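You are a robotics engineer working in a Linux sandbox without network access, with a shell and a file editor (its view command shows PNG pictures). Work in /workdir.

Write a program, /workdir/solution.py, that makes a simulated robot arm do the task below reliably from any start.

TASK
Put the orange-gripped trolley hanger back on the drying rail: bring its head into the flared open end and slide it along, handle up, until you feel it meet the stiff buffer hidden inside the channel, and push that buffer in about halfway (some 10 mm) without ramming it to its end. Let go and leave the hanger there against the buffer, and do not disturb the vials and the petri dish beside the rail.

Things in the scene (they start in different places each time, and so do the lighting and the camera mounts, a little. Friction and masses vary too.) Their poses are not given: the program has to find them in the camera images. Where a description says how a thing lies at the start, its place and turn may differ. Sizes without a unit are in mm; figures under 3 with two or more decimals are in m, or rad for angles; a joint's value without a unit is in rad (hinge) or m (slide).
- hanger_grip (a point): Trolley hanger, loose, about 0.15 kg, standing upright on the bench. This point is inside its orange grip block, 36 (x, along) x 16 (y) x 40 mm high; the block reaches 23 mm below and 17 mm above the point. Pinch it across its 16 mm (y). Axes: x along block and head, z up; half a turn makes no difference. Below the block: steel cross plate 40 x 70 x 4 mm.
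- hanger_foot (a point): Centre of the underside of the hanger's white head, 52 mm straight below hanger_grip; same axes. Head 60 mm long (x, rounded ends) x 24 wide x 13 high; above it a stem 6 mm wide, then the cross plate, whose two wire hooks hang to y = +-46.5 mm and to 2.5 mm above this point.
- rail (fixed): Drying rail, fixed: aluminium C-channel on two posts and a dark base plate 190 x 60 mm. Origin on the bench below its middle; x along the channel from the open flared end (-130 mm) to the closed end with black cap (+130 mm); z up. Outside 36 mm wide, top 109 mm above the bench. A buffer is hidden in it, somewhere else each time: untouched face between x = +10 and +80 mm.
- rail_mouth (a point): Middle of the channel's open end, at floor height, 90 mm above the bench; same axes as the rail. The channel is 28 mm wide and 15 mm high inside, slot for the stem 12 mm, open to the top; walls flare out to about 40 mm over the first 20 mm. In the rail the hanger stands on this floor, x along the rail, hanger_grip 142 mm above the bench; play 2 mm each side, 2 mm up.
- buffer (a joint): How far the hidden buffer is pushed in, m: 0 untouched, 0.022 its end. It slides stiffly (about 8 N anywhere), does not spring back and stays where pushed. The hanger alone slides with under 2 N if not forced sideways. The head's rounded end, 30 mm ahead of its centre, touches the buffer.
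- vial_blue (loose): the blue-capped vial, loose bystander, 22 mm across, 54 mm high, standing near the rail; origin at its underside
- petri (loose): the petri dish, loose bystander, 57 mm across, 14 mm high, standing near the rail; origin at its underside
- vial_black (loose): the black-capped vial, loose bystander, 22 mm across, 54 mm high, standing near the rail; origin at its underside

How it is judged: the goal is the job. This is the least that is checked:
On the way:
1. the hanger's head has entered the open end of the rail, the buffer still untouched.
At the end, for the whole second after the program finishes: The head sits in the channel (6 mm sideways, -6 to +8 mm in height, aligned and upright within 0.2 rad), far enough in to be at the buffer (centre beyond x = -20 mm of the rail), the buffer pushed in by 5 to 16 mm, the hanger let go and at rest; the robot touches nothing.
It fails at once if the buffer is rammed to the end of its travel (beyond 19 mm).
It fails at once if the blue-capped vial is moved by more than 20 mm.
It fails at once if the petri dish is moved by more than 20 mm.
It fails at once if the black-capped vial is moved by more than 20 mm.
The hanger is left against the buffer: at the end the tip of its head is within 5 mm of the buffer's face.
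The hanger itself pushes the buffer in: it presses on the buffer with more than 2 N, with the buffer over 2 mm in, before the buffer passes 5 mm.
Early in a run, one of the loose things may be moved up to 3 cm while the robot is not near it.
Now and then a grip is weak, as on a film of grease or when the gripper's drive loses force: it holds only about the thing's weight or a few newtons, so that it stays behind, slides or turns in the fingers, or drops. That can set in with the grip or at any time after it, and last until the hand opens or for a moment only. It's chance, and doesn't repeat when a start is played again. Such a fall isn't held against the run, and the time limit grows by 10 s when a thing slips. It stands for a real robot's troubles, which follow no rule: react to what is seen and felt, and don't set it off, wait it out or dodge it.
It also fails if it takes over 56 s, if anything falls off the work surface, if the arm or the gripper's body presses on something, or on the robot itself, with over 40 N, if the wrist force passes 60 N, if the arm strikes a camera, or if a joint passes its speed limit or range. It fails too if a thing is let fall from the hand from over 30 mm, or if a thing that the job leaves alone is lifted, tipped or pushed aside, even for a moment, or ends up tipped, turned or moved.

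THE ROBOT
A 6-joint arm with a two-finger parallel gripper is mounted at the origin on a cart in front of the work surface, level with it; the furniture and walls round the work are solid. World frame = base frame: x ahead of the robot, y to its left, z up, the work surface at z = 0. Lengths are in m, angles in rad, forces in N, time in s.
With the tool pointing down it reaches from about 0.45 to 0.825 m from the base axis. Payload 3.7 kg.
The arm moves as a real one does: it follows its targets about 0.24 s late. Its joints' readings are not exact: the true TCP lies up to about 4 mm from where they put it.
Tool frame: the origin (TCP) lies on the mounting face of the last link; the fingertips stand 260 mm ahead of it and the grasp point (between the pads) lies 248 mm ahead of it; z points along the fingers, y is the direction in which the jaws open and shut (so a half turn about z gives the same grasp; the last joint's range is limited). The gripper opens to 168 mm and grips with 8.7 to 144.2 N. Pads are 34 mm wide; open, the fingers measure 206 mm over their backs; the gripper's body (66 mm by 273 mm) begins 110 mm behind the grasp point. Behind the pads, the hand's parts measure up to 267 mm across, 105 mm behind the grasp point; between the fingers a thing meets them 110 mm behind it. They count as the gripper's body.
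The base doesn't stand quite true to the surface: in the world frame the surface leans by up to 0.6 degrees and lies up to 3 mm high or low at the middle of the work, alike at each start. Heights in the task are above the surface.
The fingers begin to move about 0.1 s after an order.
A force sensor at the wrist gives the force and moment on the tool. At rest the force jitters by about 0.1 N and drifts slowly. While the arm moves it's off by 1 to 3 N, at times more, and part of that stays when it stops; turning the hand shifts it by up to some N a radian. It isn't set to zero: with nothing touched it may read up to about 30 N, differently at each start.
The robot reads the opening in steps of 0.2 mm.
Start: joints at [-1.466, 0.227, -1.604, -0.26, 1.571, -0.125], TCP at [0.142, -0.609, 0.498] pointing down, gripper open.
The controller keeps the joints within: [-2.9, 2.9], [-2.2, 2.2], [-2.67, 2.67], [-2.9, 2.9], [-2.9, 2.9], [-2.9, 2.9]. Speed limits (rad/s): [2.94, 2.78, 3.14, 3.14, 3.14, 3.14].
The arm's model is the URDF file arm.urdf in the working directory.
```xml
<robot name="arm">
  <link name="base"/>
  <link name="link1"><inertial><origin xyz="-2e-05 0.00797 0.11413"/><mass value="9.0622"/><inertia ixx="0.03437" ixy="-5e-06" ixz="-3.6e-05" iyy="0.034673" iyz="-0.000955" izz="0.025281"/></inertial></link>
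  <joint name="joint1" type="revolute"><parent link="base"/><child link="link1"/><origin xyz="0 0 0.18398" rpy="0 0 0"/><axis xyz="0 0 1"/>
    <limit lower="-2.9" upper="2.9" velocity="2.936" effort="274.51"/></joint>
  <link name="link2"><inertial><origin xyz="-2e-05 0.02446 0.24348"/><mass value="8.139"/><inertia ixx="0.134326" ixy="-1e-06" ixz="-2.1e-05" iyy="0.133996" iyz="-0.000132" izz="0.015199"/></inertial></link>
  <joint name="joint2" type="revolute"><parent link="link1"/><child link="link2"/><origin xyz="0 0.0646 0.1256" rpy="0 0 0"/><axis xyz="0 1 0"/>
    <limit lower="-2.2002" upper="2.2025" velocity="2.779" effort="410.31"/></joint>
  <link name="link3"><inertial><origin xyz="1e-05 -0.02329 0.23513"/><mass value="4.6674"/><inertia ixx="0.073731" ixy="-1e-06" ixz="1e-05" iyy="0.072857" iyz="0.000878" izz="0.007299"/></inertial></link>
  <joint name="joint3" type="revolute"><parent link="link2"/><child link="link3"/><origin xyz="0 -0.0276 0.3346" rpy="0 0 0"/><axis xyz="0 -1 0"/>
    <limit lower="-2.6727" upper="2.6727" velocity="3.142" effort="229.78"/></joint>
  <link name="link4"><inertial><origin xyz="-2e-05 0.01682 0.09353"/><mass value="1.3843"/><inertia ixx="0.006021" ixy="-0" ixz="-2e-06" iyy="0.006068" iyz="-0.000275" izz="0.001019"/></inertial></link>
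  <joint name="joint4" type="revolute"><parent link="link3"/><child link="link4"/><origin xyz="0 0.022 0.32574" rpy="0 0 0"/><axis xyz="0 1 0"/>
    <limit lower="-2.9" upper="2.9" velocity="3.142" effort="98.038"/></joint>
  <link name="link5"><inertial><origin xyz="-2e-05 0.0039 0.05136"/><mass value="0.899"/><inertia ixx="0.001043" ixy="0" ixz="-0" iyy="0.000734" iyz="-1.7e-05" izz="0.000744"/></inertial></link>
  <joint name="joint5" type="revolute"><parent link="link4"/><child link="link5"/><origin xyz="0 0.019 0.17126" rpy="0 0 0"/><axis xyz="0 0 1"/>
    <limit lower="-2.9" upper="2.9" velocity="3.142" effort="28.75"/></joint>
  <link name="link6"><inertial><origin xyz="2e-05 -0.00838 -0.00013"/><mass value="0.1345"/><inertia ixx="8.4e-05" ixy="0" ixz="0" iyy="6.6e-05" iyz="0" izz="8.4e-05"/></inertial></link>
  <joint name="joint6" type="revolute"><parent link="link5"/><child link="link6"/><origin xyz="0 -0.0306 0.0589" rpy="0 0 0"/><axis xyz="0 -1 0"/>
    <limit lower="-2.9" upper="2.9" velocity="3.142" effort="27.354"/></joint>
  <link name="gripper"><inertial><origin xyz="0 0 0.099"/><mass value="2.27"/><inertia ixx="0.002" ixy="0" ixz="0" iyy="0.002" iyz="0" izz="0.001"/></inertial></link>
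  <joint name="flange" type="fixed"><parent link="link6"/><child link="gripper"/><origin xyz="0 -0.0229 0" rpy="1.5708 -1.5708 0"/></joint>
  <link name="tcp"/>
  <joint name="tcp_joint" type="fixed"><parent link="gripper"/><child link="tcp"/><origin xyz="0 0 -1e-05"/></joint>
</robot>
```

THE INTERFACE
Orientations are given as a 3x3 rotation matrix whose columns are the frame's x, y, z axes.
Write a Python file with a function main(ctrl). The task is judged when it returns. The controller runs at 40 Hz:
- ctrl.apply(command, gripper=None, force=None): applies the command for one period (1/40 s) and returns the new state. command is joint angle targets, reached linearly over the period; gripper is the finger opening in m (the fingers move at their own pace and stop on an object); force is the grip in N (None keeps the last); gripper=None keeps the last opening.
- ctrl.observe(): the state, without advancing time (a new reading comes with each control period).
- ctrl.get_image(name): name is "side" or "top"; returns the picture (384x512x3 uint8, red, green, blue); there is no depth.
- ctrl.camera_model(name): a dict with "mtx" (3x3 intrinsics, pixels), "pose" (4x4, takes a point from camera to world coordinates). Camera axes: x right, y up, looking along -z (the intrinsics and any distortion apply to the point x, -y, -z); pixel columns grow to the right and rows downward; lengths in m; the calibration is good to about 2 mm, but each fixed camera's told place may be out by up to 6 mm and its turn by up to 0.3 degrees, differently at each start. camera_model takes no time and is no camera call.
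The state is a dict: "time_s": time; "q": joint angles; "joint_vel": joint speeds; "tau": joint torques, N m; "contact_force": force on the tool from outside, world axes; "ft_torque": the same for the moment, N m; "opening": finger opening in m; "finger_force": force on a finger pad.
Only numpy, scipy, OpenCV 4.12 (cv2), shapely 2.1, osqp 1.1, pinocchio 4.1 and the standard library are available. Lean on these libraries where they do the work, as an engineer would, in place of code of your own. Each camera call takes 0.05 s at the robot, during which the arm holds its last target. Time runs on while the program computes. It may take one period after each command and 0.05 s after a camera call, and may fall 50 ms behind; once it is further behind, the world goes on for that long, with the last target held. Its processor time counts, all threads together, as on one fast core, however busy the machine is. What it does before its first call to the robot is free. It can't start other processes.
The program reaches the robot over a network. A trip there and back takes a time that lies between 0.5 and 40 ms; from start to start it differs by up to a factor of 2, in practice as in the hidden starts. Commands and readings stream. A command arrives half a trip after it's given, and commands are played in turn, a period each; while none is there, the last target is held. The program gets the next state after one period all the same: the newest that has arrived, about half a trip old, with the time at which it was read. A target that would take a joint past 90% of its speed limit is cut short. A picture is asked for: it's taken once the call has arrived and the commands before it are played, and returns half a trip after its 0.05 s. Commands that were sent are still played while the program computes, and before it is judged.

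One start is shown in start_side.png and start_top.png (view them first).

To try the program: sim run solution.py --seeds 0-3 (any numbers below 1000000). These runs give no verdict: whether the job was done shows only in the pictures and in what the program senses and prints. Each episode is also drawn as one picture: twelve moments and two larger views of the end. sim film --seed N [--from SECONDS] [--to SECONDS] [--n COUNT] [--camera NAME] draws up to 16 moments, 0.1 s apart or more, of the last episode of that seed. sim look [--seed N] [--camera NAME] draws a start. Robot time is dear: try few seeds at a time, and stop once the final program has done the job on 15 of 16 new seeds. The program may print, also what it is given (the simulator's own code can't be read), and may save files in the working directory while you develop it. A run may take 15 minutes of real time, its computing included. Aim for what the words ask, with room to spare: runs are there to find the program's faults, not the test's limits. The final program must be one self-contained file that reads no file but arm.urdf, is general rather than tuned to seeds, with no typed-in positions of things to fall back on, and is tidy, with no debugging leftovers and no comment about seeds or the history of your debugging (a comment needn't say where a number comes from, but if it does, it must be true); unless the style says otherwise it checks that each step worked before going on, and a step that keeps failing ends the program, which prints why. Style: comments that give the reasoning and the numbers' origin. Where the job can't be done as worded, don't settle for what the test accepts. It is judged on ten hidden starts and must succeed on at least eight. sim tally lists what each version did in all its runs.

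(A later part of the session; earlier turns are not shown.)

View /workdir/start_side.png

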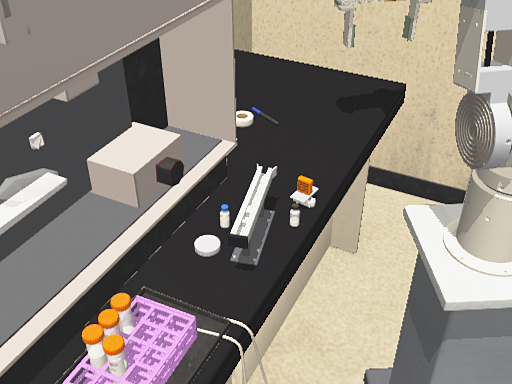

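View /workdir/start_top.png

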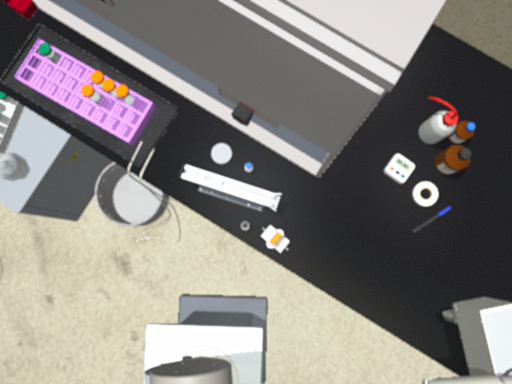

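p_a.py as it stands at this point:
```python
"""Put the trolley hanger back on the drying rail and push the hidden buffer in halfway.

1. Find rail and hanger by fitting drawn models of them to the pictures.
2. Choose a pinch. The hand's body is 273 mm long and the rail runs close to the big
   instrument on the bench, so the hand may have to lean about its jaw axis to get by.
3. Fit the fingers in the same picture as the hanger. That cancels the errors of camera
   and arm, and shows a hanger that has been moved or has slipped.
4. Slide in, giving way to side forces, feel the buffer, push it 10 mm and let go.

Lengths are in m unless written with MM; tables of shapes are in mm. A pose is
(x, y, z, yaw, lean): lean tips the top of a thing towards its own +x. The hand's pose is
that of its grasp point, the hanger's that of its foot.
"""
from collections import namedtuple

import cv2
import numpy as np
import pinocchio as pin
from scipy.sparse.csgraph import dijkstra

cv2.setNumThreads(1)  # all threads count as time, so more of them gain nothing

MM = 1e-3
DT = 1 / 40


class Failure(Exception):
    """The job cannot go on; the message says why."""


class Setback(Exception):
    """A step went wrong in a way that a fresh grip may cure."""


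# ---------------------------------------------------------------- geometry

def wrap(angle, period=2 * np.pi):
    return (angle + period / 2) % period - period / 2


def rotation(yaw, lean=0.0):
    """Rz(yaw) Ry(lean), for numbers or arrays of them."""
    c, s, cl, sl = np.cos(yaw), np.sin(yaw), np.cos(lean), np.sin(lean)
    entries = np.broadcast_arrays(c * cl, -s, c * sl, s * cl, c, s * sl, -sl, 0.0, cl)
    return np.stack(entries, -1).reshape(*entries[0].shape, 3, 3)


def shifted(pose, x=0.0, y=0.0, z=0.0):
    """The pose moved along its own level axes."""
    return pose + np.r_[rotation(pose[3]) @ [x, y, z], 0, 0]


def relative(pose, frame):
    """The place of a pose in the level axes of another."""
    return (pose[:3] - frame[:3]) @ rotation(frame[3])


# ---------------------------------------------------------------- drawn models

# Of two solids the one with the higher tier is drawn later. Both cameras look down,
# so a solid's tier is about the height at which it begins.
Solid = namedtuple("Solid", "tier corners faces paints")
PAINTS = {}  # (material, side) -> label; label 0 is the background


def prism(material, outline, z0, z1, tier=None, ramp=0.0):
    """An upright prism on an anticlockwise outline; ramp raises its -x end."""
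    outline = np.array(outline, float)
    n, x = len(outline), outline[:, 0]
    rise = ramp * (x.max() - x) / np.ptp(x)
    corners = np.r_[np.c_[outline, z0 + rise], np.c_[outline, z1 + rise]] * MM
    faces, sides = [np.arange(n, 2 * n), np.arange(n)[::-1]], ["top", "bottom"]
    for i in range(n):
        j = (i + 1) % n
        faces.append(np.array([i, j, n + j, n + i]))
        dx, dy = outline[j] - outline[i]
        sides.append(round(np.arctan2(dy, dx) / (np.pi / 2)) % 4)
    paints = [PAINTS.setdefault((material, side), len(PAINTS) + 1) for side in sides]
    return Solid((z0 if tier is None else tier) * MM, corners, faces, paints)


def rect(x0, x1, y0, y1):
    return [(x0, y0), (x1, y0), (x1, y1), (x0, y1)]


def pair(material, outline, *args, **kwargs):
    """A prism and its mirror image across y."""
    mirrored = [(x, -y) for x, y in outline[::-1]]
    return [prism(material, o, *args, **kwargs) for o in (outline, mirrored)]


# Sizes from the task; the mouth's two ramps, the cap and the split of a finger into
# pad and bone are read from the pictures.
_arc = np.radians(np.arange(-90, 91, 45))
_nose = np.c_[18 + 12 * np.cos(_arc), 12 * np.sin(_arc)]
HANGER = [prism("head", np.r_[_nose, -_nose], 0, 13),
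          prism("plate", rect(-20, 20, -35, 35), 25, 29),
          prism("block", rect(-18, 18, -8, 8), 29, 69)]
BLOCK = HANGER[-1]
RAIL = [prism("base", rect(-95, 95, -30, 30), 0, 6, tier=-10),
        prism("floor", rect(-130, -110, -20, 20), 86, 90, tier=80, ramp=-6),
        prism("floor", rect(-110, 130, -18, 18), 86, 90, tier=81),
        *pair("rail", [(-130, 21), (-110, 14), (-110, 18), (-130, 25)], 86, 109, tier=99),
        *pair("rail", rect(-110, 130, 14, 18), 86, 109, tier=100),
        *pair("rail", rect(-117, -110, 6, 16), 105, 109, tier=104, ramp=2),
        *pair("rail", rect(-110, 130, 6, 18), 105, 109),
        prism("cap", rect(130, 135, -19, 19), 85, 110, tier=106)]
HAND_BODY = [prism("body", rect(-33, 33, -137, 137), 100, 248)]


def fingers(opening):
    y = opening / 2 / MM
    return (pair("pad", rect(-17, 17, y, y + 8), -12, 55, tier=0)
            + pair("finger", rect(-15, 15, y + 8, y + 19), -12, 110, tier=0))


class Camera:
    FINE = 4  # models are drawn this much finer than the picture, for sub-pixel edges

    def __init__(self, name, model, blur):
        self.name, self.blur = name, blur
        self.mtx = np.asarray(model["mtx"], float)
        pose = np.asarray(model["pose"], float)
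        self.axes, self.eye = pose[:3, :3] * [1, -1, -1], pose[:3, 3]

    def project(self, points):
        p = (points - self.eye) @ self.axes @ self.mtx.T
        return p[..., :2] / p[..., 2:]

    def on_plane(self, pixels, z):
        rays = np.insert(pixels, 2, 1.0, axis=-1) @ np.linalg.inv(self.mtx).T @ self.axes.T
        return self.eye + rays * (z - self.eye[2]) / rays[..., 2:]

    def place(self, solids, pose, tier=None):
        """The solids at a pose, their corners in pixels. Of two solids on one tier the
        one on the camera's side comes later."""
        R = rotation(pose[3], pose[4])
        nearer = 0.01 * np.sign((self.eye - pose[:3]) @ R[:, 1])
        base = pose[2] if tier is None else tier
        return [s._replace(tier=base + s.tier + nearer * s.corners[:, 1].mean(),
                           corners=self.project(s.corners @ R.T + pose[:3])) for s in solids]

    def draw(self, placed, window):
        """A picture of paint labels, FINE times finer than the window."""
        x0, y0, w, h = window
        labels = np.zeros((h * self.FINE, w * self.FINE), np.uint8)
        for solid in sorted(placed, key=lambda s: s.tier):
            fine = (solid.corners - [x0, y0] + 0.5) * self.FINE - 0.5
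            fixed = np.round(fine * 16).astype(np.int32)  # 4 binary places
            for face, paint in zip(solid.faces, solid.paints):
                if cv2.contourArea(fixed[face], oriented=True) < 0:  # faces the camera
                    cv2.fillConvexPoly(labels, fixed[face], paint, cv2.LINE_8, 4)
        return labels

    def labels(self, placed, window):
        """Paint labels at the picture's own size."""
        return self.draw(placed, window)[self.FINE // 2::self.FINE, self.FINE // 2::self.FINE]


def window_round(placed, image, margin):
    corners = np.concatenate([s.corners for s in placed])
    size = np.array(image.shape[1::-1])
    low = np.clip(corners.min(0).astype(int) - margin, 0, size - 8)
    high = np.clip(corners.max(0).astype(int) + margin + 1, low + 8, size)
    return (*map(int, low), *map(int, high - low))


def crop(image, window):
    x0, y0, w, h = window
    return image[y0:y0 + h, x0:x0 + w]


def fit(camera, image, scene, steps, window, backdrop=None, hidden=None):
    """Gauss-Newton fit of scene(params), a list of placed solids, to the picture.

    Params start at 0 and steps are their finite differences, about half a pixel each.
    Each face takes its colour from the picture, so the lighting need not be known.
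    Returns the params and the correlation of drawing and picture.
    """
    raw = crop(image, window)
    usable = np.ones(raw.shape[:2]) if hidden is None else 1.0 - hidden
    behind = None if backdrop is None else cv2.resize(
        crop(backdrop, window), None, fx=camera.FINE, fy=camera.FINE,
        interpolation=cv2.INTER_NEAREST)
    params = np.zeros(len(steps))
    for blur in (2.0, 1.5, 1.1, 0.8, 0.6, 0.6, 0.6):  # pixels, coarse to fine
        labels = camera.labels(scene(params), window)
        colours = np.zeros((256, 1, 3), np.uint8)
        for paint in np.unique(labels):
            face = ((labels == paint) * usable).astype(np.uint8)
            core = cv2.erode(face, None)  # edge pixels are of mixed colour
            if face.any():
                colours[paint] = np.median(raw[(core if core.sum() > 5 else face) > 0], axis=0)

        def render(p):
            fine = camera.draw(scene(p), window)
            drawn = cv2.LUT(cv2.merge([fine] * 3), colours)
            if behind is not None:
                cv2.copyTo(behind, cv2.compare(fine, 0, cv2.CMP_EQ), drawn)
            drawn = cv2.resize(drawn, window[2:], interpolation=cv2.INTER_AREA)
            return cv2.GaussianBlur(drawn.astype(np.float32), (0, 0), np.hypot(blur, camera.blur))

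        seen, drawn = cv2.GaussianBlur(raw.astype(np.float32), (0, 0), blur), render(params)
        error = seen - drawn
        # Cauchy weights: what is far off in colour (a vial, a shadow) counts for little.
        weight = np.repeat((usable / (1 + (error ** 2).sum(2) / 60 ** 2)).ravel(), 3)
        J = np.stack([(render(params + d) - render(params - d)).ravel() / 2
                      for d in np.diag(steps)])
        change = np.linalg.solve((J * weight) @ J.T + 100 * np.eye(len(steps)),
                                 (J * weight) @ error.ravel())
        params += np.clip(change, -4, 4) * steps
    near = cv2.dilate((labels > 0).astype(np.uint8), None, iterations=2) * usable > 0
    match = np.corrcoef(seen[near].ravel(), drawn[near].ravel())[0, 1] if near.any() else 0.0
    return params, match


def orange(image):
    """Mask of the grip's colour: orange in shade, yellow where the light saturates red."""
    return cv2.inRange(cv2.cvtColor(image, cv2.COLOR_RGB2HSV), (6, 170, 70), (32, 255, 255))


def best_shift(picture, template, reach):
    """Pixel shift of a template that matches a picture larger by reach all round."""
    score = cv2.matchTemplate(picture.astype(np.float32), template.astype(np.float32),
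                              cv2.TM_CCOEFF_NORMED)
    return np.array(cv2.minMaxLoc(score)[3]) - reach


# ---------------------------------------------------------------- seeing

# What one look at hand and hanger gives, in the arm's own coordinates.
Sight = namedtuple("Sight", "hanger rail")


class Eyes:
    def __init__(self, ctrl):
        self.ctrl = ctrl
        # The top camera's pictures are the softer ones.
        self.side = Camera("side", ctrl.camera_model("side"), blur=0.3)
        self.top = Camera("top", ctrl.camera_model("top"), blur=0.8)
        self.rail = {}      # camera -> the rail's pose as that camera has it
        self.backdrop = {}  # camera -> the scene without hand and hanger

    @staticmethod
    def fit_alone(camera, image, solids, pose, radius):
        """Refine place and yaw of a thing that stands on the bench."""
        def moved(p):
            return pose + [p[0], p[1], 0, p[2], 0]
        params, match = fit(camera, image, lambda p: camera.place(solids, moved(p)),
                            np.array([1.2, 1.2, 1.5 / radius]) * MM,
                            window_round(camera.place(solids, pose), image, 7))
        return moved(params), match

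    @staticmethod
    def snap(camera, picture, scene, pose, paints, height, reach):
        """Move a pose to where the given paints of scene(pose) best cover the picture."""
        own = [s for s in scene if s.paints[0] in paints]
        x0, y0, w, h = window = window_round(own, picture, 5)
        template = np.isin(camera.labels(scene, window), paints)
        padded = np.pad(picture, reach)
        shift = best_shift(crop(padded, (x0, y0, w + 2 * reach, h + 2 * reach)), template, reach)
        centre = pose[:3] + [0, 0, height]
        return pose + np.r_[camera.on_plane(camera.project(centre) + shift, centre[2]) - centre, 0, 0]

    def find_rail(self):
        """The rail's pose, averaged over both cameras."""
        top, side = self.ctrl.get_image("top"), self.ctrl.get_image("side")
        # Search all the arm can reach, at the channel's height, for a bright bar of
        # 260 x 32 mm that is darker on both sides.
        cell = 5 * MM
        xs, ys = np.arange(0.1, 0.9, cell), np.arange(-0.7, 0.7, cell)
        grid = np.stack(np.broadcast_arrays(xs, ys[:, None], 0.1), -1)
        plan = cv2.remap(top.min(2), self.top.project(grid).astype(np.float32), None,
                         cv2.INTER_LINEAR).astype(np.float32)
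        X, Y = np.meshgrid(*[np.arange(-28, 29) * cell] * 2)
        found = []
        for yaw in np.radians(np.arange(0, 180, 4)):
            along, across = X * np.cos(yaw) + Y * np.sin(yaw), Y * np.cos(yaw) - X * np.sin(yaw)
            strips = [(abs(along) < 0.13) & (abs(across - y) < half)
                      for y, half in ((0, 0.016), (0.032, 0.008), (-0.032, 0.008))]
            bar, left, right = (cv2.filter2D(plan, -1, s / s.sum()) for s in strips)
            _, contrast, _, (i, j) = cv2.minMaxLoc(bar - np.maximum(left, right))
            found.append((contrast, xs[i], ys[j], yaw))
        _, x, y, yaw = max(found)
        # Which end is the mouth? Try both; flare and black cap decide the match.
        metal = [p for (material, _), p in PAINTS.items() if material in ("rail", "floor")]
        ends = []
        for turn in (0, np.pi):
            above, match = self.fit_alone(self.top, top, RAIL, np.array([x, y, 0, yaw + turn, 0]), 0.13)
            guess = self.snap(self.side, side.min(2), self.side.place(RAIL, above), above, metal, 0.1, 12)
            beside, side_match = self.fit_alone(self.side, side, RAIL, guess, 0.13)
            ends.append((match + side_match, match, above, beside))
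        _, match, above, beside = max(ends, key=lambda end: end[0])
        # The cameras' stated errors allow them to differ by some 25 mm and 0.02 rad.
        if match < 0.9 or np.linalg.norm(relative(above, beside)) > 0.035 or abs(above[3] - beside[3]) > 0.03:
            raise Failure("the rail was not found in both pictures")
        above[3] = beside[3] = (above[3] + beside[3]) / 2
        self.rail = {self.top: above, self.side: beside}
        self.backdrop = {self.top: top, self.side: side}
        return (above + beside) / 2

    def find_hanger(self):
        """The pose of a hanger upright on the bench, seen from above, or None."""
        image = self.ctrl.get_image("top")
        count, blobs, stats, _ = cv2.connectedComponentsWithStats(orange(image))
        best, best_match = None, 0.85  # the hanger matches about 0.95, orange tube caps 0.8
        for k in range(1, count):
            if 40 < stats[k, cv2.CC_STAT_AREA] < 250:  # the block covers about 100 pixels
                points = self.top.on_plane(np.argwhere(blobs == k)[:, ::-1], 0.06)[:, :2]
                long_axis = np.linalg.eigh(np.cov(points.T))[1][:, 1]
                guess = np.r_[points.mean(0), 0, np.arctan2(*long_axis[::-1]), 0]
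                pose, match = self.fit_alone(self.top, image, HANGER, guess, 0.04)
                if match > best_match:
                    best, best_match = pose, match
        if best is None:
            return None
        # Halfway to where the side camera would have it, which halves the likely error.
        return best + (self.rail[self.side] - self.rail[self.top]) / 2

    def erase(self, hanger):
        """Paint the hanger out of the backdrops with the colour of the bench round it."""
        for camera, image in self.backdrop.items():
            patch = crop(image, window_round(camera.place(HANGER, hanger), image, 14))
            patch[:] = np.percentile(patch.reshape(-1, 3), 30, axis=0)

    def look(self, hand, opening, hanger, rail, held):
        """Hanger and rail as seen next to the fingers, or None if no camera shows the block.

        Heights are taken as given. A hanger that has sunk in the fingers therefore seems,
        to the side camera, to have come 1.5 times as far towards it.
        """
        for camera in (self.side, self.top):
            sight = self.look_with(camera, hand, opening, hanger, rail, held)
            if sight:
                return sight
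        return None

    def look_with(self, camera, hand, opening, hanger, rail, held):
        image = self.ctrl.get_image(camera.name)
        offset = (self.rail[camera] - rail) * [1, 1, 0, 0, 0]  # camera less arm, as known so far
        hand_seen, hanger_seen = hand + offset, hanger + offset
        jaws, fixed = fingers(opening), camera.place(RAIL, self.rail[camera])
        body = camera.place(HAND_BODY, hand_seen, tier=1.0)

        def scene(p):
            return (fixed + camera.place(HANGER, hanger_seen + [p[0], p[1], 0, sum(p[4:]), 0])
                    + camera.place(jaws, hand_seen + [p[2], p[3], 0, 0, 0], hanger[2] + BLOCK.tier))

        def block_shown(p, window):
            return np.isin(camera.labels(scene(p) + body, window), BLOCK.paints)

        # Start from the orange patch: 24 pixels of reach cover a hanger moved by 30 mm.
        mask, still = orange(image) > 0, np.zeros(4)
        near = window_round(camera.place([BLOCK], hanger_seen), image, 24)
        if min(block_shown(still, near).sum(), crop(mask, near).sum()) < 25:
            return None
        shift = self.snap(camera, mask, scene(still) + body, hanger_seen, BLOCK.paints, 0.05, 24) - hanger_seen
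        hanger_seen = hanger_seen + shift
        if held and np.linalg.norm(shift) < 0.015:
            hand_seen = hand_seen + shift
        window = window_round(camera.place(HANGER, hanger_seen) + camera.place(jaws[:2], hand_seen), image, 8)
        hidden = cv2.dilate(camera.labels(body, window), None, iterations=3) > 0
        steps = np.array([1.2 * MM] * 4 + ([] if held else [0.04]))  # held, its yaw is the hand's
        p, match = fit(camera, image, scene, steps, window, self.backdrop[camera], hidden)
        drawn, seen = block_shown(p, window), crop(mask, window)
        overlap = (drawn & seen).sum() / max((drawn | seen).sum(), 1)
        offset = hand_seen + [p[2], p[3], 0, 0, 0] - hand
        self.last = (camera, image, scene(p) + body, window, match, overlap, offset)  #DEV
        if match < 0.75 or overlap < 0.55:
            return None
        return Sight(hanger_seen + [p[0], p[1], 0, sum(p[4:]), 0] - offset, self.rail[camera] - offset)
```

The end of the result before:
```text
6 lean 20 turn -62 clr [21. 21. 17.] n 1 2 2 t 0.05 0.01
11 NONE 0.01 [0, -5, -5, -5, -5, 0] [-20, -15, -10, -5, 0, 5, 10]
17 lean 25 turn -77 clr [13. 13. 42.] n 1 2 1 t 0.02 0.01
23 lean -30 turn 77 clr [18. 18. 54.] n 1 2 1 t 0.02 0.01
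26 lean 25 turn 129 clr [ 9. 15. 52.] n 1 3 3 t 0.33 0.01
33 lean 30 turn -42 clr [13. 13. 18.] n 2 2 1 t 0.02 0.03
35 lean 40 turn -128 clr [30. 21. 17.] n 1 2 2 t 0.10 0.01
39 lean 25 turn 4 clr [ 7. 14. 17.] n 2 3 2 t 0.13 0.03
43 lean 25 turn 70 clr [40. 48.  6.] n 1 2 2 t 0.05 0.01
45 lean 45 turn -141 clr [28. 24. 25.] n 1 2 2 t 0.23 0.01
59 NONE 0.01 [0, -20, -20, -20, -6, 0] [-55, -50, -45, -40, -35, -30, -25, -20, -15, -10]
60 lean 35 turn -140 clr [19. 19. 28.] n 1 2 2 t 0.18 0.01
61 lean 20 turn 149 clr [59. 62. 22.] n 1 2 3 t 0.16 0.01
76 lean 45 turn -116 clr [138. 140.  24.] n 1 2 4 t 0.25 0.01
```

```bash
cd /workdir; python - <<'E'
s=open('p_a.py').read()
a=s.index("    def look(self")
s=s[:a]+'''    def look(self, hand, opening, hanger, rail, held):
        """A Sight from the first camera that shows the block; the one that did last time
        goes first, so that its small biases cancel between looks.

        Heights are taken as given. A hanger that has sunk in the fingers therefore seems,
        to the side camera, to have come 1.5 times as far towards it.
        """
        rails = []
        for camera in self.order:
            sight = self.look_with(camera, hand, opening, hanger, rail, held)
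            if sight.hanger is not None:
                self.order.sort(key=lambda other: other is not camera)
                return sight
            if camera is self.side and sight.rail is not None:
                rails.append(sight.rail)
        return Sight(None, rails[0] if rails else None)

    def look_with(self, camera, hand, opening, hanger, rail, held):
        image = self.ctrl.get_image(camera.name)
        offset = (self.rail[camera] - rail) * [1, 1, 0, 0, 0]  # camera less arm, as known so far
        hand_seen, hanger_seen = hand + offset, hanger + offset
        jaws, fixed = fingers(opening), camera.place(RAIL, self.rail[camera])
        body = camera.place(HAND_BODY, hand_seen, tier=1.0)

        def poses(p):  # a fifth param, if there is one, turns the hanger
            return hanger_seen + [p[0], p[1], 0, sum(p[4:]), 0], hand_seen + [p[2], p[3], 0, 0, 0]

        def scene(p):
            at, by = poses(p)
            return fixed + camera.place(HANGER, at) + camera.place(jaws, by, hanger[2] + BLOCK.tier)

        def shown(p, paints, window):
            return np.isin(camera.labels(scene(p) + body, window), paints)

        # Start from the orange patch: 24 pixels of reach cover a hanger moved by 30 mm.
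        mask, still = orange(image) > 0, np.zeros(4)
        near = window_round(camera.place([BLOCK], hanger_seen), image, 24)
        if min(shown(still, BLOCK.paints, near).sum(), crop(mask, near).sum()) >= 25:
            shift = self.snap(camera, mask, scene(still) + body, hanger_seen, BLOCK.paints, 0.05, 24) - hanger_seen
            hanger_seen = hanger_seen + shift
            if held and np.linalg.norm(shift) < 0.015:  # so small a shift is the camera's
                hand_seen = hand_seen + shift
        elif camera is self.top:
            return Sight(None, None)  # the arm is in the way
        window = window_round(camera.place(HANGER, hanger_seen) + camera.place(jaws[:2], hand_seen), image, 8)
        hidden = cv2.dilate(camera.labels(body, window), None, iterations=3) > 0
        steps = np.array([1.2 * MM] * 4 + ([] if held else [0.04]))
        p, match = fit(camera, image, scene, steps, window, self.backdrop[camera], hidden)
        at, by = poses(p)
        offset = by - hand
        drawn, seen = shown(p, BLOCK.paints, window), crop(mask, window)
        overlap = (drawn & seen).sum() / max((drawn | seen).sum(), 1)
        finger_pixels = shown(p, jaws[0].paints + jaws[2].paints, window).sum()
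        self.last = (camera, image, scene(p) + body, window, match, overlap, offset, finger_pixels, seen.sum())  #DEV
        # Good fits match about 0.9 and overlap 0.7 to 0.9; stated errors add up to 25 mm.
        if match < 0.75 or finger_pixels < 100 or np.linalg.norm(offset) > 0.025:
            return Sight(None, None)
        found = overlap > 0.5 and seen.sum() >= 25
        return Sight(at - offset if found else None, self.rail[camera] - offset)
'''
s=s.replace("        self.rail = {}  ","        self.order = [self.side, self.top]\n        self.rail = {}  ")
s=s.replace("in the arm's own coordinates.","in the arm's own coordinates; None if unseen.")
open('p_a.py','w').write(s)
E
cat > p_c.py <<'E'


# ---------------------------------------------------------------- moving

class Arm:
    GRIP = 90.0  # N; the push has a lever of 50 mm on the pads, so the pinch must be firm

    def __init__(self, ctrl, kinematics):
        self.ctrl, self.kinematics = ctrl, kinematics
        self.state = ctrl.observe()
        self.q = np.array(self.state["q"], float)
        self.target = kinematics.pose(self.q)
        self.place = self.target[:3]
        self.zero = self.wrench()

    @property
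    def pose(self):
        """Where the hand is: the target's angles at the measured place."""
        return np.r_[self.place, self.target[3:]]

    def wrench(self):
        return np.r_[self.state["contact_force"], self.state["ft_torque"]]

    def step(self, pose=None, **gripper):
        if pose is not None:
            q = self.kinematics.solve(pose, self.q)
            if q is None:
                raise Failure("a pose on the way is out of reach")
            self.q, self.target = q, np.array(pose)
        self.state = self.ctrl.apply(self.q, **gripper)
        self.place = self.kinematics.grasp_point(self.state["q"])

    def settle(self, speed=0.004):
        """Wait, for at most 1 s, until the lagging arm is slower than the given speed."""
        places = [self.place]
        for _ in range(40):
            self.step()
            places.append(self.place)
            if len(places) > 4 and np.linalg.norm(places[-1] - places[-4]) < 3 * DT * speed:
                break

    def tare(self):
        readings = []
        for _ in range(4):
            self.step()
            readings.append(self.wrench())
        self.zero = np.mean(readings, axis=0)

    def force(self):
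        """Force on the hanger's head since the last tare. Across the 0.3 m lever from the
        wrist, the moment gives it with far less noise and drift than the force reading."""
        change = self.wrench() - self.zero
        lever = -rotation(*self.target[3:])[:, 2] * Kinematics.TOOL - [0, 0, 0.045]
        return (np.cross(change[3:], lever) + lever * (change[:3] @ lever)) / (lever @ lever)

    def move(self, goal, speed, limit=15.0, watch=None):
        """Minimum-jerk line at a mean speed. Returns False, having drawn back, if the force
        jumps by more than limit. watch is called each period."""
        start, q, joint_steps = self.target, self.q, []
        for pose in np.linspace(start, goal, 9)[1:]:
            q, before = self.kinematics.solve(pose, q), q
            if q is None:
                raise Failure("a pose on the way is out of reach")
            joint_steps.append(abs(q - before).max())
        # The peak is 1.875 times the mean speed; joints stay below 2 of their 2.8 rad/s.
        duration = max(0.25, sweep(goal - start) / speed, 1.875 * 8 * max(joint_steps) / 2.0)
        usual, trail = self.wrench()[:3], [self.place] * 3
        # The extra periods let the arm catch up, so that it does not cut the next corner.
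        for u in np.minimum(np.arange(1, duration / DT + 7) * DT / duration, 1.0):
            self.step(start + (goal - start) * u ** 3 * (10 - 15 * u + 6 * u ** 2))
            jump = self.wrench()[:3] - usual
            if np.linalg.norm(jump) > limit:
                pose = self.kinematics.pose(self.state["q"])
                pose[3] = self.target[3] + wrap(pose[3] - self.target[3])
                self.step(np.r_[trail[-3], pose[3:]])
                self.settle()
                return False
            usual = usual + 0.02 * jump  # follows the sensor's drift, not a contact
            trail.append(self.place)
            if watch:
                watch()
        return True

    def follow(self, way, speed, watch=None):
        for pose in way:
            if not self.move(pose, speed, watch=watch):
                raise Failure("the hand ran into something")

    def jaws(self, opening):
        """Open or close, and wait until the fingers have stopped (they start 0.1 s late)."""
        readings = []
        for _ in range(40):
            self.step(gripper=opening, force=self.GRIP)
            readings.append(self.state["opening"])
            if len(readings) > 9 and np.ptp(readings[-4:]) < 0.3 * MM:
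                break

    def has_block(self):
        return abs(self.state["opening"] - 0.016) < 0.002

    def grips_firmly(self):
        return self.has_block() and self.state["finger_force"] > 0.5 * self.GRIP


# ---------------------------------------------------------------- the job

class Job:
    INSIDE_X = -0.085  # the hanger's centre once all of its head is under the lips
    SEATED_X = -0.112  # from here on, nose under the lips, it stays put if let go
    NEAR_X = -0.035    # 15 mm before it can meet the nearest buffer
    PUSH = 0.0105      # the middle of the 5 to 16 mm that count as halfway

    def __init__(self, ctrl):
        kinematics = Kinematics()
        self.eyes, self.arm = Eyes(ctrl), Arm(ctrl, kinematics)
        self.planner = Planner(kinematics, self.arm.q)
        self.plan = None
        self.rail = None    # the line the hand follows in the channel
        self.in_hand = 0.0  # the hanger's centre ahead of the grasp point, as last seen

    def run(self):
        self.arm.step(gripper=OPEN)
        self.planner.rail = self.eyes.find_rail()
        hanger = self.survey()
        self.eyes.erase(hanger)
        for _ in range(4):
            try:
                self.pick(hanger)
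                self.carry()
                self.enter()
                break
            except Setback as why:
                print(f"starting over: {why}")
                hanger = self.start_over()
        else:
            raise Failure("the hanger could not be brought into the rail in four tries")
        pushed = self.push_buffer()
        self.let_go()
        print(f"done: the hanger stands against the buffer, which is {pushed / MM:.1f} mm in")

    def look(self, hanger, held):
        self.arm.settle()
        return self.eyes.look(self.arm.pose, self.arm.state["opening"], hanger, self.planner.rail, held)

    def travel(self, goal, pinch=None, watch=None):
        way = self.planner.route(self.arm.target, goal, TRANSIT if pinch is None else goal[2], pinch)
        if way is None:
            raise Failure("the hand has no clear way past the instrument and the rail")
        self.arm.follow(way, 0.3 if pinch is None else 0.2, watch)

    def mind_load(self):
        if not self.arm.has_block():
            raise Setback("the hanger has left the fingers")

    # ---- from the bench to the mouth

    def survey(self):
        for _ in range(3):
            hanger = self.eyes.find_hanger(self.planner.rail)
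            if hanger is not None:
                return hanger
        raise Failure("no hanger is seen standing upright on the bench")

    def hover(self, hanger):
        """Plan, go above the hanger and look again, until the plan fits what is seen from
        there: the hanger may have been moved meanwhile. Returns whether it was seen."""
        seen = None
        for _ in range(4):
            self.plan = self.planner.plan(hanger, self.arm.target)
            if self.plan is None:
                raise Failure("no pinch lets the hand clear the instrument both at the hanger and along the rail")
            above = backed_off(self.plan.grasp, HOVER)
            if seen is not None and sweep(above - self.arm.target) < 0.035:
                self.arm.follow([above], 0.08)
                return seen
            self.travel(above)
            sight = self.look(hanger, held=False)
            if sight.rail is not None:
                hanger = hanger + (sight.rail - self.planner.rail)
                self.planner.rail = sight.rail
            seen = sight.hanger is not None
            if seen:
                hanger = sight.hanger
        raise Failure("the hanger's place differs at every look")

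    def pick(self, hanger):
        seen = self.hover(hanger)
        grasp = self.plan.grasp
        # Unseen, it may not be where it was: go slowly enough to stop on top of it.
        if not self.arm.move(grasp, 0.07 if seen else 0.02, limit=7.0):
            raise Setback("a finger came down on something")
        self.arm.settle()
        self.arm.jaws(0.0)
        if not self.arm.grips_firmly():
            raise Setback("the fingers have no firm hold of the block")
        # Try the grip at 25 mm, from where a fall does no harm.
        self.arm.follow(self.plan.lift[:1], 0.06, self.mind_load)
        self.check_load()
        if not self.arm.grips_firmly():
            raise Setback("the grip has gone slack")

    def check_load(self):
        """Look at the hanger in the air. 7 mm of seeming offset are nearly 5 mm of sinking,
        about what the mouth's floor ramp takes up."""
        expected = carried(self.arm.target, self.plan.grasp[4])
        sight = self.look(expected, held=True)
        self.mind_load()
        if sight.hanger is not None and np.linalg.norm(relative(sight.hanger, expected)) > 0.007:
            raise Setback("the hanger has slipped in the fingers")
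        return sight

    def carry(self):
        self.arm.follow(self.plan.lift[1:], 0.12, self.mind_load)
        self.arm.follow(self.plan.carry, 0.2, self.mind_load)

    def start_over(self):
        """Stand the hanger back where it was taken, if it is still held, and find it again."""
        arm, plan = self.arm, self.plan
        held = arm.has_block()
        if held and arm.target[2] > plan.lift[0][2] + MM:
            try:
                self.travel(plan.lift[-1], plan.grasp[4], self.mind_load)
                arm.follow(plan.lift[-2:0:-1], 0.08, self.mind_load)
            except Setback:
                held = False
        if held:
            # It may hang lower than it did, so feel for the bench.
            arm.move(shifted(plan.lift[0], z=0.005), 0.04, limit=6.0)
            arm.move(shifted(plan.grasp, z=-0.001), 0.02, limit=6.0)
        arm.jaws(OPEN)
        if arm.target[2] < plan.lift[-1][2] - 0.01:
            rise = max(0.0, backed_off(plan.grasp, HOVER)[2] - arm.target[2])
            arm.follow([backed_off(arm.target, rise / np.cos(arm.target[4]))], 0.1)
            sight = self.look(carried(plan.grasp, plan.grasp[4]), held=False)
            if sight.hanger is not None:
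                return sight.hanger
        self.travel(self.planner.home)
        arm.settle(speed=0.05)
        return self.survey()

    # ---- in the rail

    def along(self, pose):
        return relative(pose, self.rail)[0]

    def hanger_x(self):
        return self.along(self.arm.pose) + self.in_hand

    def hanger_in_rail(self):
        hanger = shifted(self.arm.pose, *relative(shifted(self.rail, self.in_hand), np.r_[self.rail[:3], self.arm.pose[3:]]))
        return np.r_[hanger[:2], FLOOR, hanger[3], 0]

    def glide(self, speed):
        """One period along the rail, giving way to side forces. Returns the force in the
        rail's axes.

        Against a wall the arm is some 10 N/mm stiff and it lags 0.24 s, so yielding at
        0.7 mm/s per N is about as fast as stays calm. The dead bands cover the sensor's
        error and, upwards, the hanger's weight of 1.5 N.
        """
        force = self.arm.force() @ rotation(self.rail[3])
        excess = np.sign(force[1:]) * np.maximum(abs(force[1:]) - [0.5, 1.8], 0)
        give = np.clip(excess * [0.7 * MM, 0.5 * MM], -0.006, 0.006)
        speed *= np.clip(1.3 - np.linalg.norm(excess) / 7, 0, 1)  # wait for the yielding
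        self.arm.step(self.arm.target + np.r_[rotation(self.rail[3]) @ np.r_[speed, give] * DT, 0, 0])
        return force

    def slip(self):
        """How far the hanger has gone back in the fingers since the last look; 0 if unseen."""
        sight = self.look(self.hanger_in_rail(), held=self.arm.has_block())
        if sight.hanger is None:
            return 0.0
        before, self.in_hand = self.in_hand, self.along(sight.hanger) - self.along(self.arm.pose)
        return before - self.in_hand

    def enter(self):
        """Line up by sight and slide the head in. If it stubs against the mouth, the height
        is to blame, which the camera cannot tell: try lower, then higher."""
        arm = self.arm
        for height in (0.0, -0.003, 0.003):
            sight = self.check_load()
            self.rail = self.planner.rail if sight.rail is None else sight.rail
            self.planner.rail = self.rail
            self.in_hand = 0.0 if sight.hanger is None else self.along(sight.hanger) - self.along(arm.pose)
            start = shifted(on_rail(self.rail, START_X, *arm.target[3:]), z=height)
            arm.follow([start], 0.03, self.mind_load)
            arm.settle()
            arm.tare()
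            entered = self.slide_in()
            slipped = self.slip() > 0.003 or not arm.grips_firmly()
            if entered and not slipped:
                return
            if self.hanger_x() > self.SEATED_X:
                print("the hanger is in the channel but has slipped or stuck: gripping it anew")
                self.regrip()
                return
            self.mind_load()
            arm.follow([np.r_[shifted(self.rail, START_X, *relative(arm.target, self.rail)[1:])[:3], start[3:]]], 0.05)
            print("the head did not go in")
        raise Setback("the head stubs against the mouth at every height")

    def slide_in(self):
        """Returns whether the head got all the way in without jamming."""
        stuck = 0
        for _ in range(round(9 / DT)):
            if self.along(self.arm.target) + self.in_hand > self.INSIDE_X:
                return True
            force = self.glide(0.0 if stuck else 0.02)
            # Flare and ramps resist with a few N; more than 9 N means it is not sliding.
            stuck = stuck + 1 if force[0] < -9.0 else 0
            if stuck * DT > 0.6 or np.linalg.norm(force) > 30.0 or not self.arm.has_block():
                break
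        self.relax()
        return False

    def relax(self):
        """Take most of the spring out of the arm by aiming at where it already is."""
        self.arm.step(self.arm.pose + 0.3 * (self.arm.target - self.arm.pose))
        self.arm.settle()

    def regrip(self):
        """Let the hanger stand in the channel and take it by its middle again."""
        arm = self.arm
        for _ in range(3):
            self.relax()
            arm.jaws(OPEN)
            sight = self.look(self.hanger_in_rail(), held=False)
            if sight.hanger is not None:
                self.in_hand = self.along(sight.hanger) - self.along(arm.pose)
            arm.follow([arm.target + shifted(self.rail, self.in_hand) - self.rail], 0.04)
            arm.settle()
            arm.tare()
            arm.jaws(0.0)
            self.in_hand = 0.0
            if arm.grips_firmly():
                self.slip()
                return
        raise Failure("the hanger cannot be gripped again in the rail")

    def stroke(self, remaining):
        """Slide on and stop: from the buffer after the remaining distance, otherwise at the
        first sign of it. Returns the hand's travel in all, against over 4 N (the buffer or
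        a failing grip) and against over 6.5 N (the buffer, whose 8 N no weak grip gives)."""
        arm, travel = self.arm, np.zeros(3)
        x = self.along(arm.pose)
        at_buffer = self.glide(0.0)[0] < -4.0
        end = self.along(arm.target) + remaining if at_buffer else LAST_X - self.in_hand
        dragged, rest = 0.0, 0
        for _ in range(round(15 / DT)):
            left = end - self.along(arm.target)
            # Stopping takes 0.24 s of travel: at 16 mm/s under half of the push.
            speed = 0.012 if at_buffer else 0.016 if self.along(arm.target) + self.in_hand > self.NEAR_X else 0.035
            force = self.glide(0.0 if rest else min(speed, left / DT))
            moved, x = self.along(arm.pose) - x, self.along(arm.pose)
            travel += moved * (-force[0] > np.array([-np.inf, 4.0, 6.5]))
            dragged = dragged + moved if force[0] < -1.0 else 0.0
            if force[0] < -18.0:  # far more than the buffer takes
                self.relax()
                break
            met = not at_buffer and (force[0] < -4.0 or dragged > 0.008)
            if rest or met or left < 0.1 * MM or not arm.has_block():
                rest += 1
            if rest * DT > 0.55:
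                break
        return travel

    def push_buffer(self):
        """Slide up to the buffer and push it in, looking after each stroke whether the
        hanger has come along. Returns how far the buffer has gone."""
        pushed = 0.0
        for _ in range(10):
            total, firm, hard = self.stroke(self.PUSH - pushed)
            resistance = -(self.arm.force() @ rotation(self.rail[3]))[0]
            slip = self.slip()
            slip = slip if slip > 0.0025 else 0.0  # looks repeat to about 1 mm
            if self.hanger_x() > self.NEAR_X:
                pushed += max(0.0, min(max(hard, firm - slip), total - slip))
            elif resistance > 4.0:
                slip = np.inf  # wedged short of any buffer
            if pushed > self.PUSH - 0.002:
                return pushed
            if slip or not self.arm.grips_firmly():
                print("the hanger has slipped or stuck in the rail: gripping it anew")
                self.regrip()
            elif self.hanger_x() > LAST_X - 0.003:
                raise Failure("no buffer was felt where it can be")
        raise Failure(f"the buffer went in only {pushed / MM:.1f} mm in ten strokes")

    def let_go(self):
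        arm = self.arm
        self.relax()
        hanger = self.hanger_in_rail()
        arm.jaws(OPEN)
        # 35 mm take the fingertips above the block and keep the body under the instrument's front.
        arm.follow([shifted(arm.target, z=0.035)], 0.06)
        if arm.state["opening"] < OPEN - 0.005:
            raise Failure("the hand did not open")
        sight = self.look(hanger, held=False)
        if sight.hanger is not None and np.linalg.norm(relative(sight.hanger, hanger)) > 0.007:
            raise Failure("the hanger did not stay where it was let go")


def main(ctrl):
    try:
        Job(ctrl).run()
    except Failure as why:
        print(f"giving up: {why}")
E
python - <<'E'
s=open('/workdir/p_a.py').read()
s=s.replace('''    def find_hanger(self):
        """The pose of a hanger upright on the bench, seen from above, or None."""''','''    def find_hanger(self, rail):
        """The pose of a hanger upright on the bench, seen from above, or None. It is
        corrected by as much as the top camera is off about the given pose of the rail."""''')
s=s.replace('''        if best is None:
            return None
        # Halfway to where the side camera would have it, which halves the likely error.
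        return best + (self.rail[self.side] - self.rail[self.top]) / 2
''','''        return None if best is None else best + (rail - self.rail[self.top])
''')
open('/workdir/p_a.py','w').write(s)
s=open('/workdir/p_c.py').read()
s=s.replace('''        hanger = shifted(self.arm.pose, *relative(shifted(self.rail, self.in_hand), np.r_[self.rail[:3], self.arm.pose[3:]]))
        return np.r_[hanger[:2], FLOOR, hanger[3], 0]''','''        place = self.arm.place + rotation(self.rail[3])[:, 0] * self.in_hand
        return np.r_[place[:2], FLOOR, self.arm.target[3], 0]''')
open('/workdir/p_c.py','w').write(s)
E
cat > devtail.py <<'E'


import pickle as _pk, os as _os
np.set_printoptions(precision=1,suppress=True,linewidth=200)
FAULT=None
class _P:
    def __init__(s,c):
        s.c=c;s.tag='';s.name='/workdir/logs/%05d.pkl'%(int(abs(c.camera_model('top')['pose'][0,3])*1e8)%100000);s.f=open(s.name,'wb');print('LOG',s.name);s.job=None
        s.w(('cam',{n:c.camera_model(n) for n in('top','side')}))
    def w(s,x): _pk.dump(x,s.f);s.f.flush()
    def observe(s): return s.c.observe()
    def camera_model(s,n): return s.c.camera_model(n)
    def get_image(s,n):
        im=s.c.get_image(n);s.w(('im',n,s.tag,im));return im
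    def apply(s,q,**k):
        if FAULT: k=FAULT(s,k)
        st=s.c.apply(q,**k);j=s.job
        if FAULT and hasattr(FAULT,'post'): st=FAULT.post(s,st)
        s.w(('s',s.tag,j.arm.target,j.arm.kinematics.grasp_point(st['q']),st,j.arm.force(),j.planner.rail));return st
    def t(s): return s.c.observe()['time_s']
def main(ctrl):
    P=_P(ctrl);j=P.job=Job(P)
    def wrapm(o,n,after=None,tag=True):
        f=getattr(o,n)
        def g(*a,**k):
            if tag:P.tag=n
            r=f(*a,**k)
            if after: print('%5.1f'%P.t(),n,after(r,*a))
            return r
        setattr(o,n,g)
    for n in 'pick carry enter regrip let_go start_over'.split(): wrapm(j,n,lambda r,*a:'')
    wrapm(j,'slide_in',lambda r:(r,(relative(j.arm.pose,j.rail)-[0,0,FLOOR+pinch_height(j.arm.pose[4])])*1e3))
    wrapm(j,'stroke',lambda r,*a:(r*1e3,'x',round(j.hanger_x()*1e3,1),(relative(j.arm.pose,j.rail)-[0,0,FLOOR+pinch_height(j.arm.pose[4])])[1:]*1e3,'F',j.arm.force()@rotation(j.rail[3])))
    wrapm(j.planner,'plan',lambda r,*a:r and ('lean %d turn %d'%(np.degrees(r.grasp[4]),np.degrees(r.carry[-1][3]-r.grasp[3])),len(r.lift),len(r.carry)),False)
    def lw(r,cam,hand,op,hg,rail,held):
        l=getattr(j.eyes,'last',None);j.eyes.last=None
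        if l: P.w(('look',P.tag,l[0].name,[tuple(x) for x in l[2]],l[3]))
        return cam.name,l and '%.2f %.2f off %s fpx %d opx %d'%(l[4],l[5],l[6][:2]*1e3,l[7],l[8]),None if r.hanger is None else ('d',relative(r.hanger,hg)[:2]*1e3,round(np.degrees(r.hanger[3]-hg[3])))
    wrapm(j.eyes,'look_with',lw,False)
    try: j.run()
    except Failure as why: print('giving up:',why)
    P.tag='end';P.get_image('side');P.get_image('top')
E
cat > build.sh <<'E'
cat p_a.py p_b.py p_c.py | grep -v '#DEV' > solution.py
cat p_a.py p_b.py p_c.py devtail.py > dev.py
E
mkdir -p logs; sh build.sh; sim run dev.py --seeds 3,11,13 2>&1 || sim run dev.py --seeds 3
```

```text
seed 3: ran (24.18 s, 0.96 s of it while the program computed)
  peaks (forces smoothed over 0.04 s; joint_speed as a share of its limit): {'wrist_N': 8.34, 'joint_speed': 0.42}
  printed:
    LOG /workdir/logs/88289.pkl
      1.0 plan ('lean 5 turn 190', 2, 3)
      3.8 look_with ('side', '0.92 0.86 off [-4.2 -9.3] fpx 848 opx 184', ('d', array([ 3.6, -1.4]), 1))
      3.9 plan ('lean 5 turn 9', 2, 3)
      6.9 look_with ('side', '0.93 0.79 off [-4.  -7.9] fpx 779 opx 93', ('d', array([-0.7, -0.6]), 0))
      6.9 pick 
      9.5 carry 
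     10.2 look_with ('side', '0.93 0.79 off [-3.2 -3.4] fpx 899 opx 130', ('d', array([2.8, 0.3]), 0))
     15.4 slide_in (True, array([-87.6,  -0. ,  -0. ]))
     15.8 look_with ('side', '0.95 0.78 off [-2.5 -1.5] fpx 981 opx 149', ('d', array([-8.7, -0.7]), 0))
     15.8 enter 
     19.4 stroke (array([71.7,  2.9,  2.8]), 'x', np.float64(-9.5), array([-0.2, -0.3]), 'F', array([-8.5,  0.2,  0.9]))
     19.6 look_with ('side', '0.93 0.85 off [-2.2 -2.2] fpx 1059 opx 162', ('d', array([ 1.4, -0.2]), 0))
     20.9 stroke (array([7.5, 7.5, 7.5]), 'x', np.float64(-3.4), array([-0.2, -0.3]), 'F', array([-8.5,  0.4,  0.9]))
     21.0 look_with ('side', '0.93 0.78 off [-2.1 -1.4] fpx 1068 opx 153', ('d', array([-0.6, -0.3]), 0))
     22.7 look_with ('side', '0.92 0.85 off [-2.2 -5.1] fpx 1182 opx 234', ('d', array([-1.8, -0.8]), 4))
     22.7 let_go 
    done: the hanger stands against the buffer, which is 10.5 mm in
seed 11: ran (2.33 s, 0.68 s of it while the program computed)
  peaks (forces smoothed over 0.04 s; joint_speed as a share of its limit): {'wrist_N': 0.07, 'joint_speed': 0.0}
  printed:
    LOG /workdir/logs/91347.pkl
      0.9 plan None
    giving up: no pinch lets the hand clear the instrument both at the hanger and along the rail
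seed 13: ran (33.37 s, 1.03 s of it while the program computed)
  peaks (forces smoothed over 0.04 s; joint_speed as a share of its limit): {'wrist_N': 8.76, 'joint_speed': 0.51}
  printed:
    LOG /workdir/logs/74561.pkl
      1.0 plan ('lean 14 turn 138', 3, 2)
      4.6 look_with ('side', '0.93 0.28 off [-6.1 -3.9] fpx 988 opx 94', None)
      4.7 look_with ('top', None, None)
      4.7 plan ('lean 14 turn 138', 3, 2)
    starting over: a finger came down on something
      8.6 look_with ('side', '0.93 0.31 off [-6.2 -4.3] fpx 995 opx 89', None)
      8.6 look_with ('top', None, None)
     11.6 start_over 
     11.6 plan ('lean 0 turn -41', 2, 1)
     14.3 look_with ('side', '0.96 0.67 off [-6.1 -4.2] fpx 902 opx 91', ('d', array([-3.3, -0.1]), 1))
     14.3 plan ('lean 0 turn -42', 2, 1)
     17.4 look_with ('side', '0.96 0.74 off [-6.1 -4.8] fpx 824 opx 102', ('d', array([-2.6,  0.7]), 0))
     17.4 pick 
     19.0 carry 
     19.4 look_with ('side', '0.93 0.86 off [-5.2  0.1] fpx 962 opx 118', ('d', array([5.4, 1.2]), 0))
     24.7 slide_in (True, array([-85.1,  -0. ,   0. ]))
     25.1 look_with ('side', '0.94 0.88 off [-4.8 -1. ] fpx 1003 opx 136', ('d', array([-4.8,  0. ]), 0))
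     25.1 enter 
     28.6 stroke (array([71.3,  2.8,  2.6]), 'x', np.float64(-13.8), array([-0.2, -0.4]), 'F', array([-8.6, -0.4,  0.2]))
     28.8 look_with ('side', '0.91 0.78 off [-4.5 -2.7] fpx 1090 opx 137', ('d', array([-3.4, -1.1]), 0))
     30.0 stroke (array([7.7, 7.7, 7.7]), 'x', np.float64(-2.7), array([-0.2, -0.4]), 'F', array([-8.7,  0.1,  0. ]))
     30.2 look_with ('side', '0.91 0.81 off [-4.4 -2.7] fpx 1082 opx 140', ('d', array([ 0.3, -1.2]), 0))
     31.9 look_with ('side', '0.92 0.80 off [-4.6 -4.8] fpx 1231 opx 246', ('d', array([-3. , -1.7]), 4))
     31.9 let_go 
    done: the hanger stands against the buffer, which is 10.4 mm in
seed 3 drawn, picture: /workdir/pics/film_18_3.png
seed 11 drawn, picture: /workdir/pics/film_18_11.png
seed 13 drawn, picture: /workdir/pics/film_18_13.png
3 run
```

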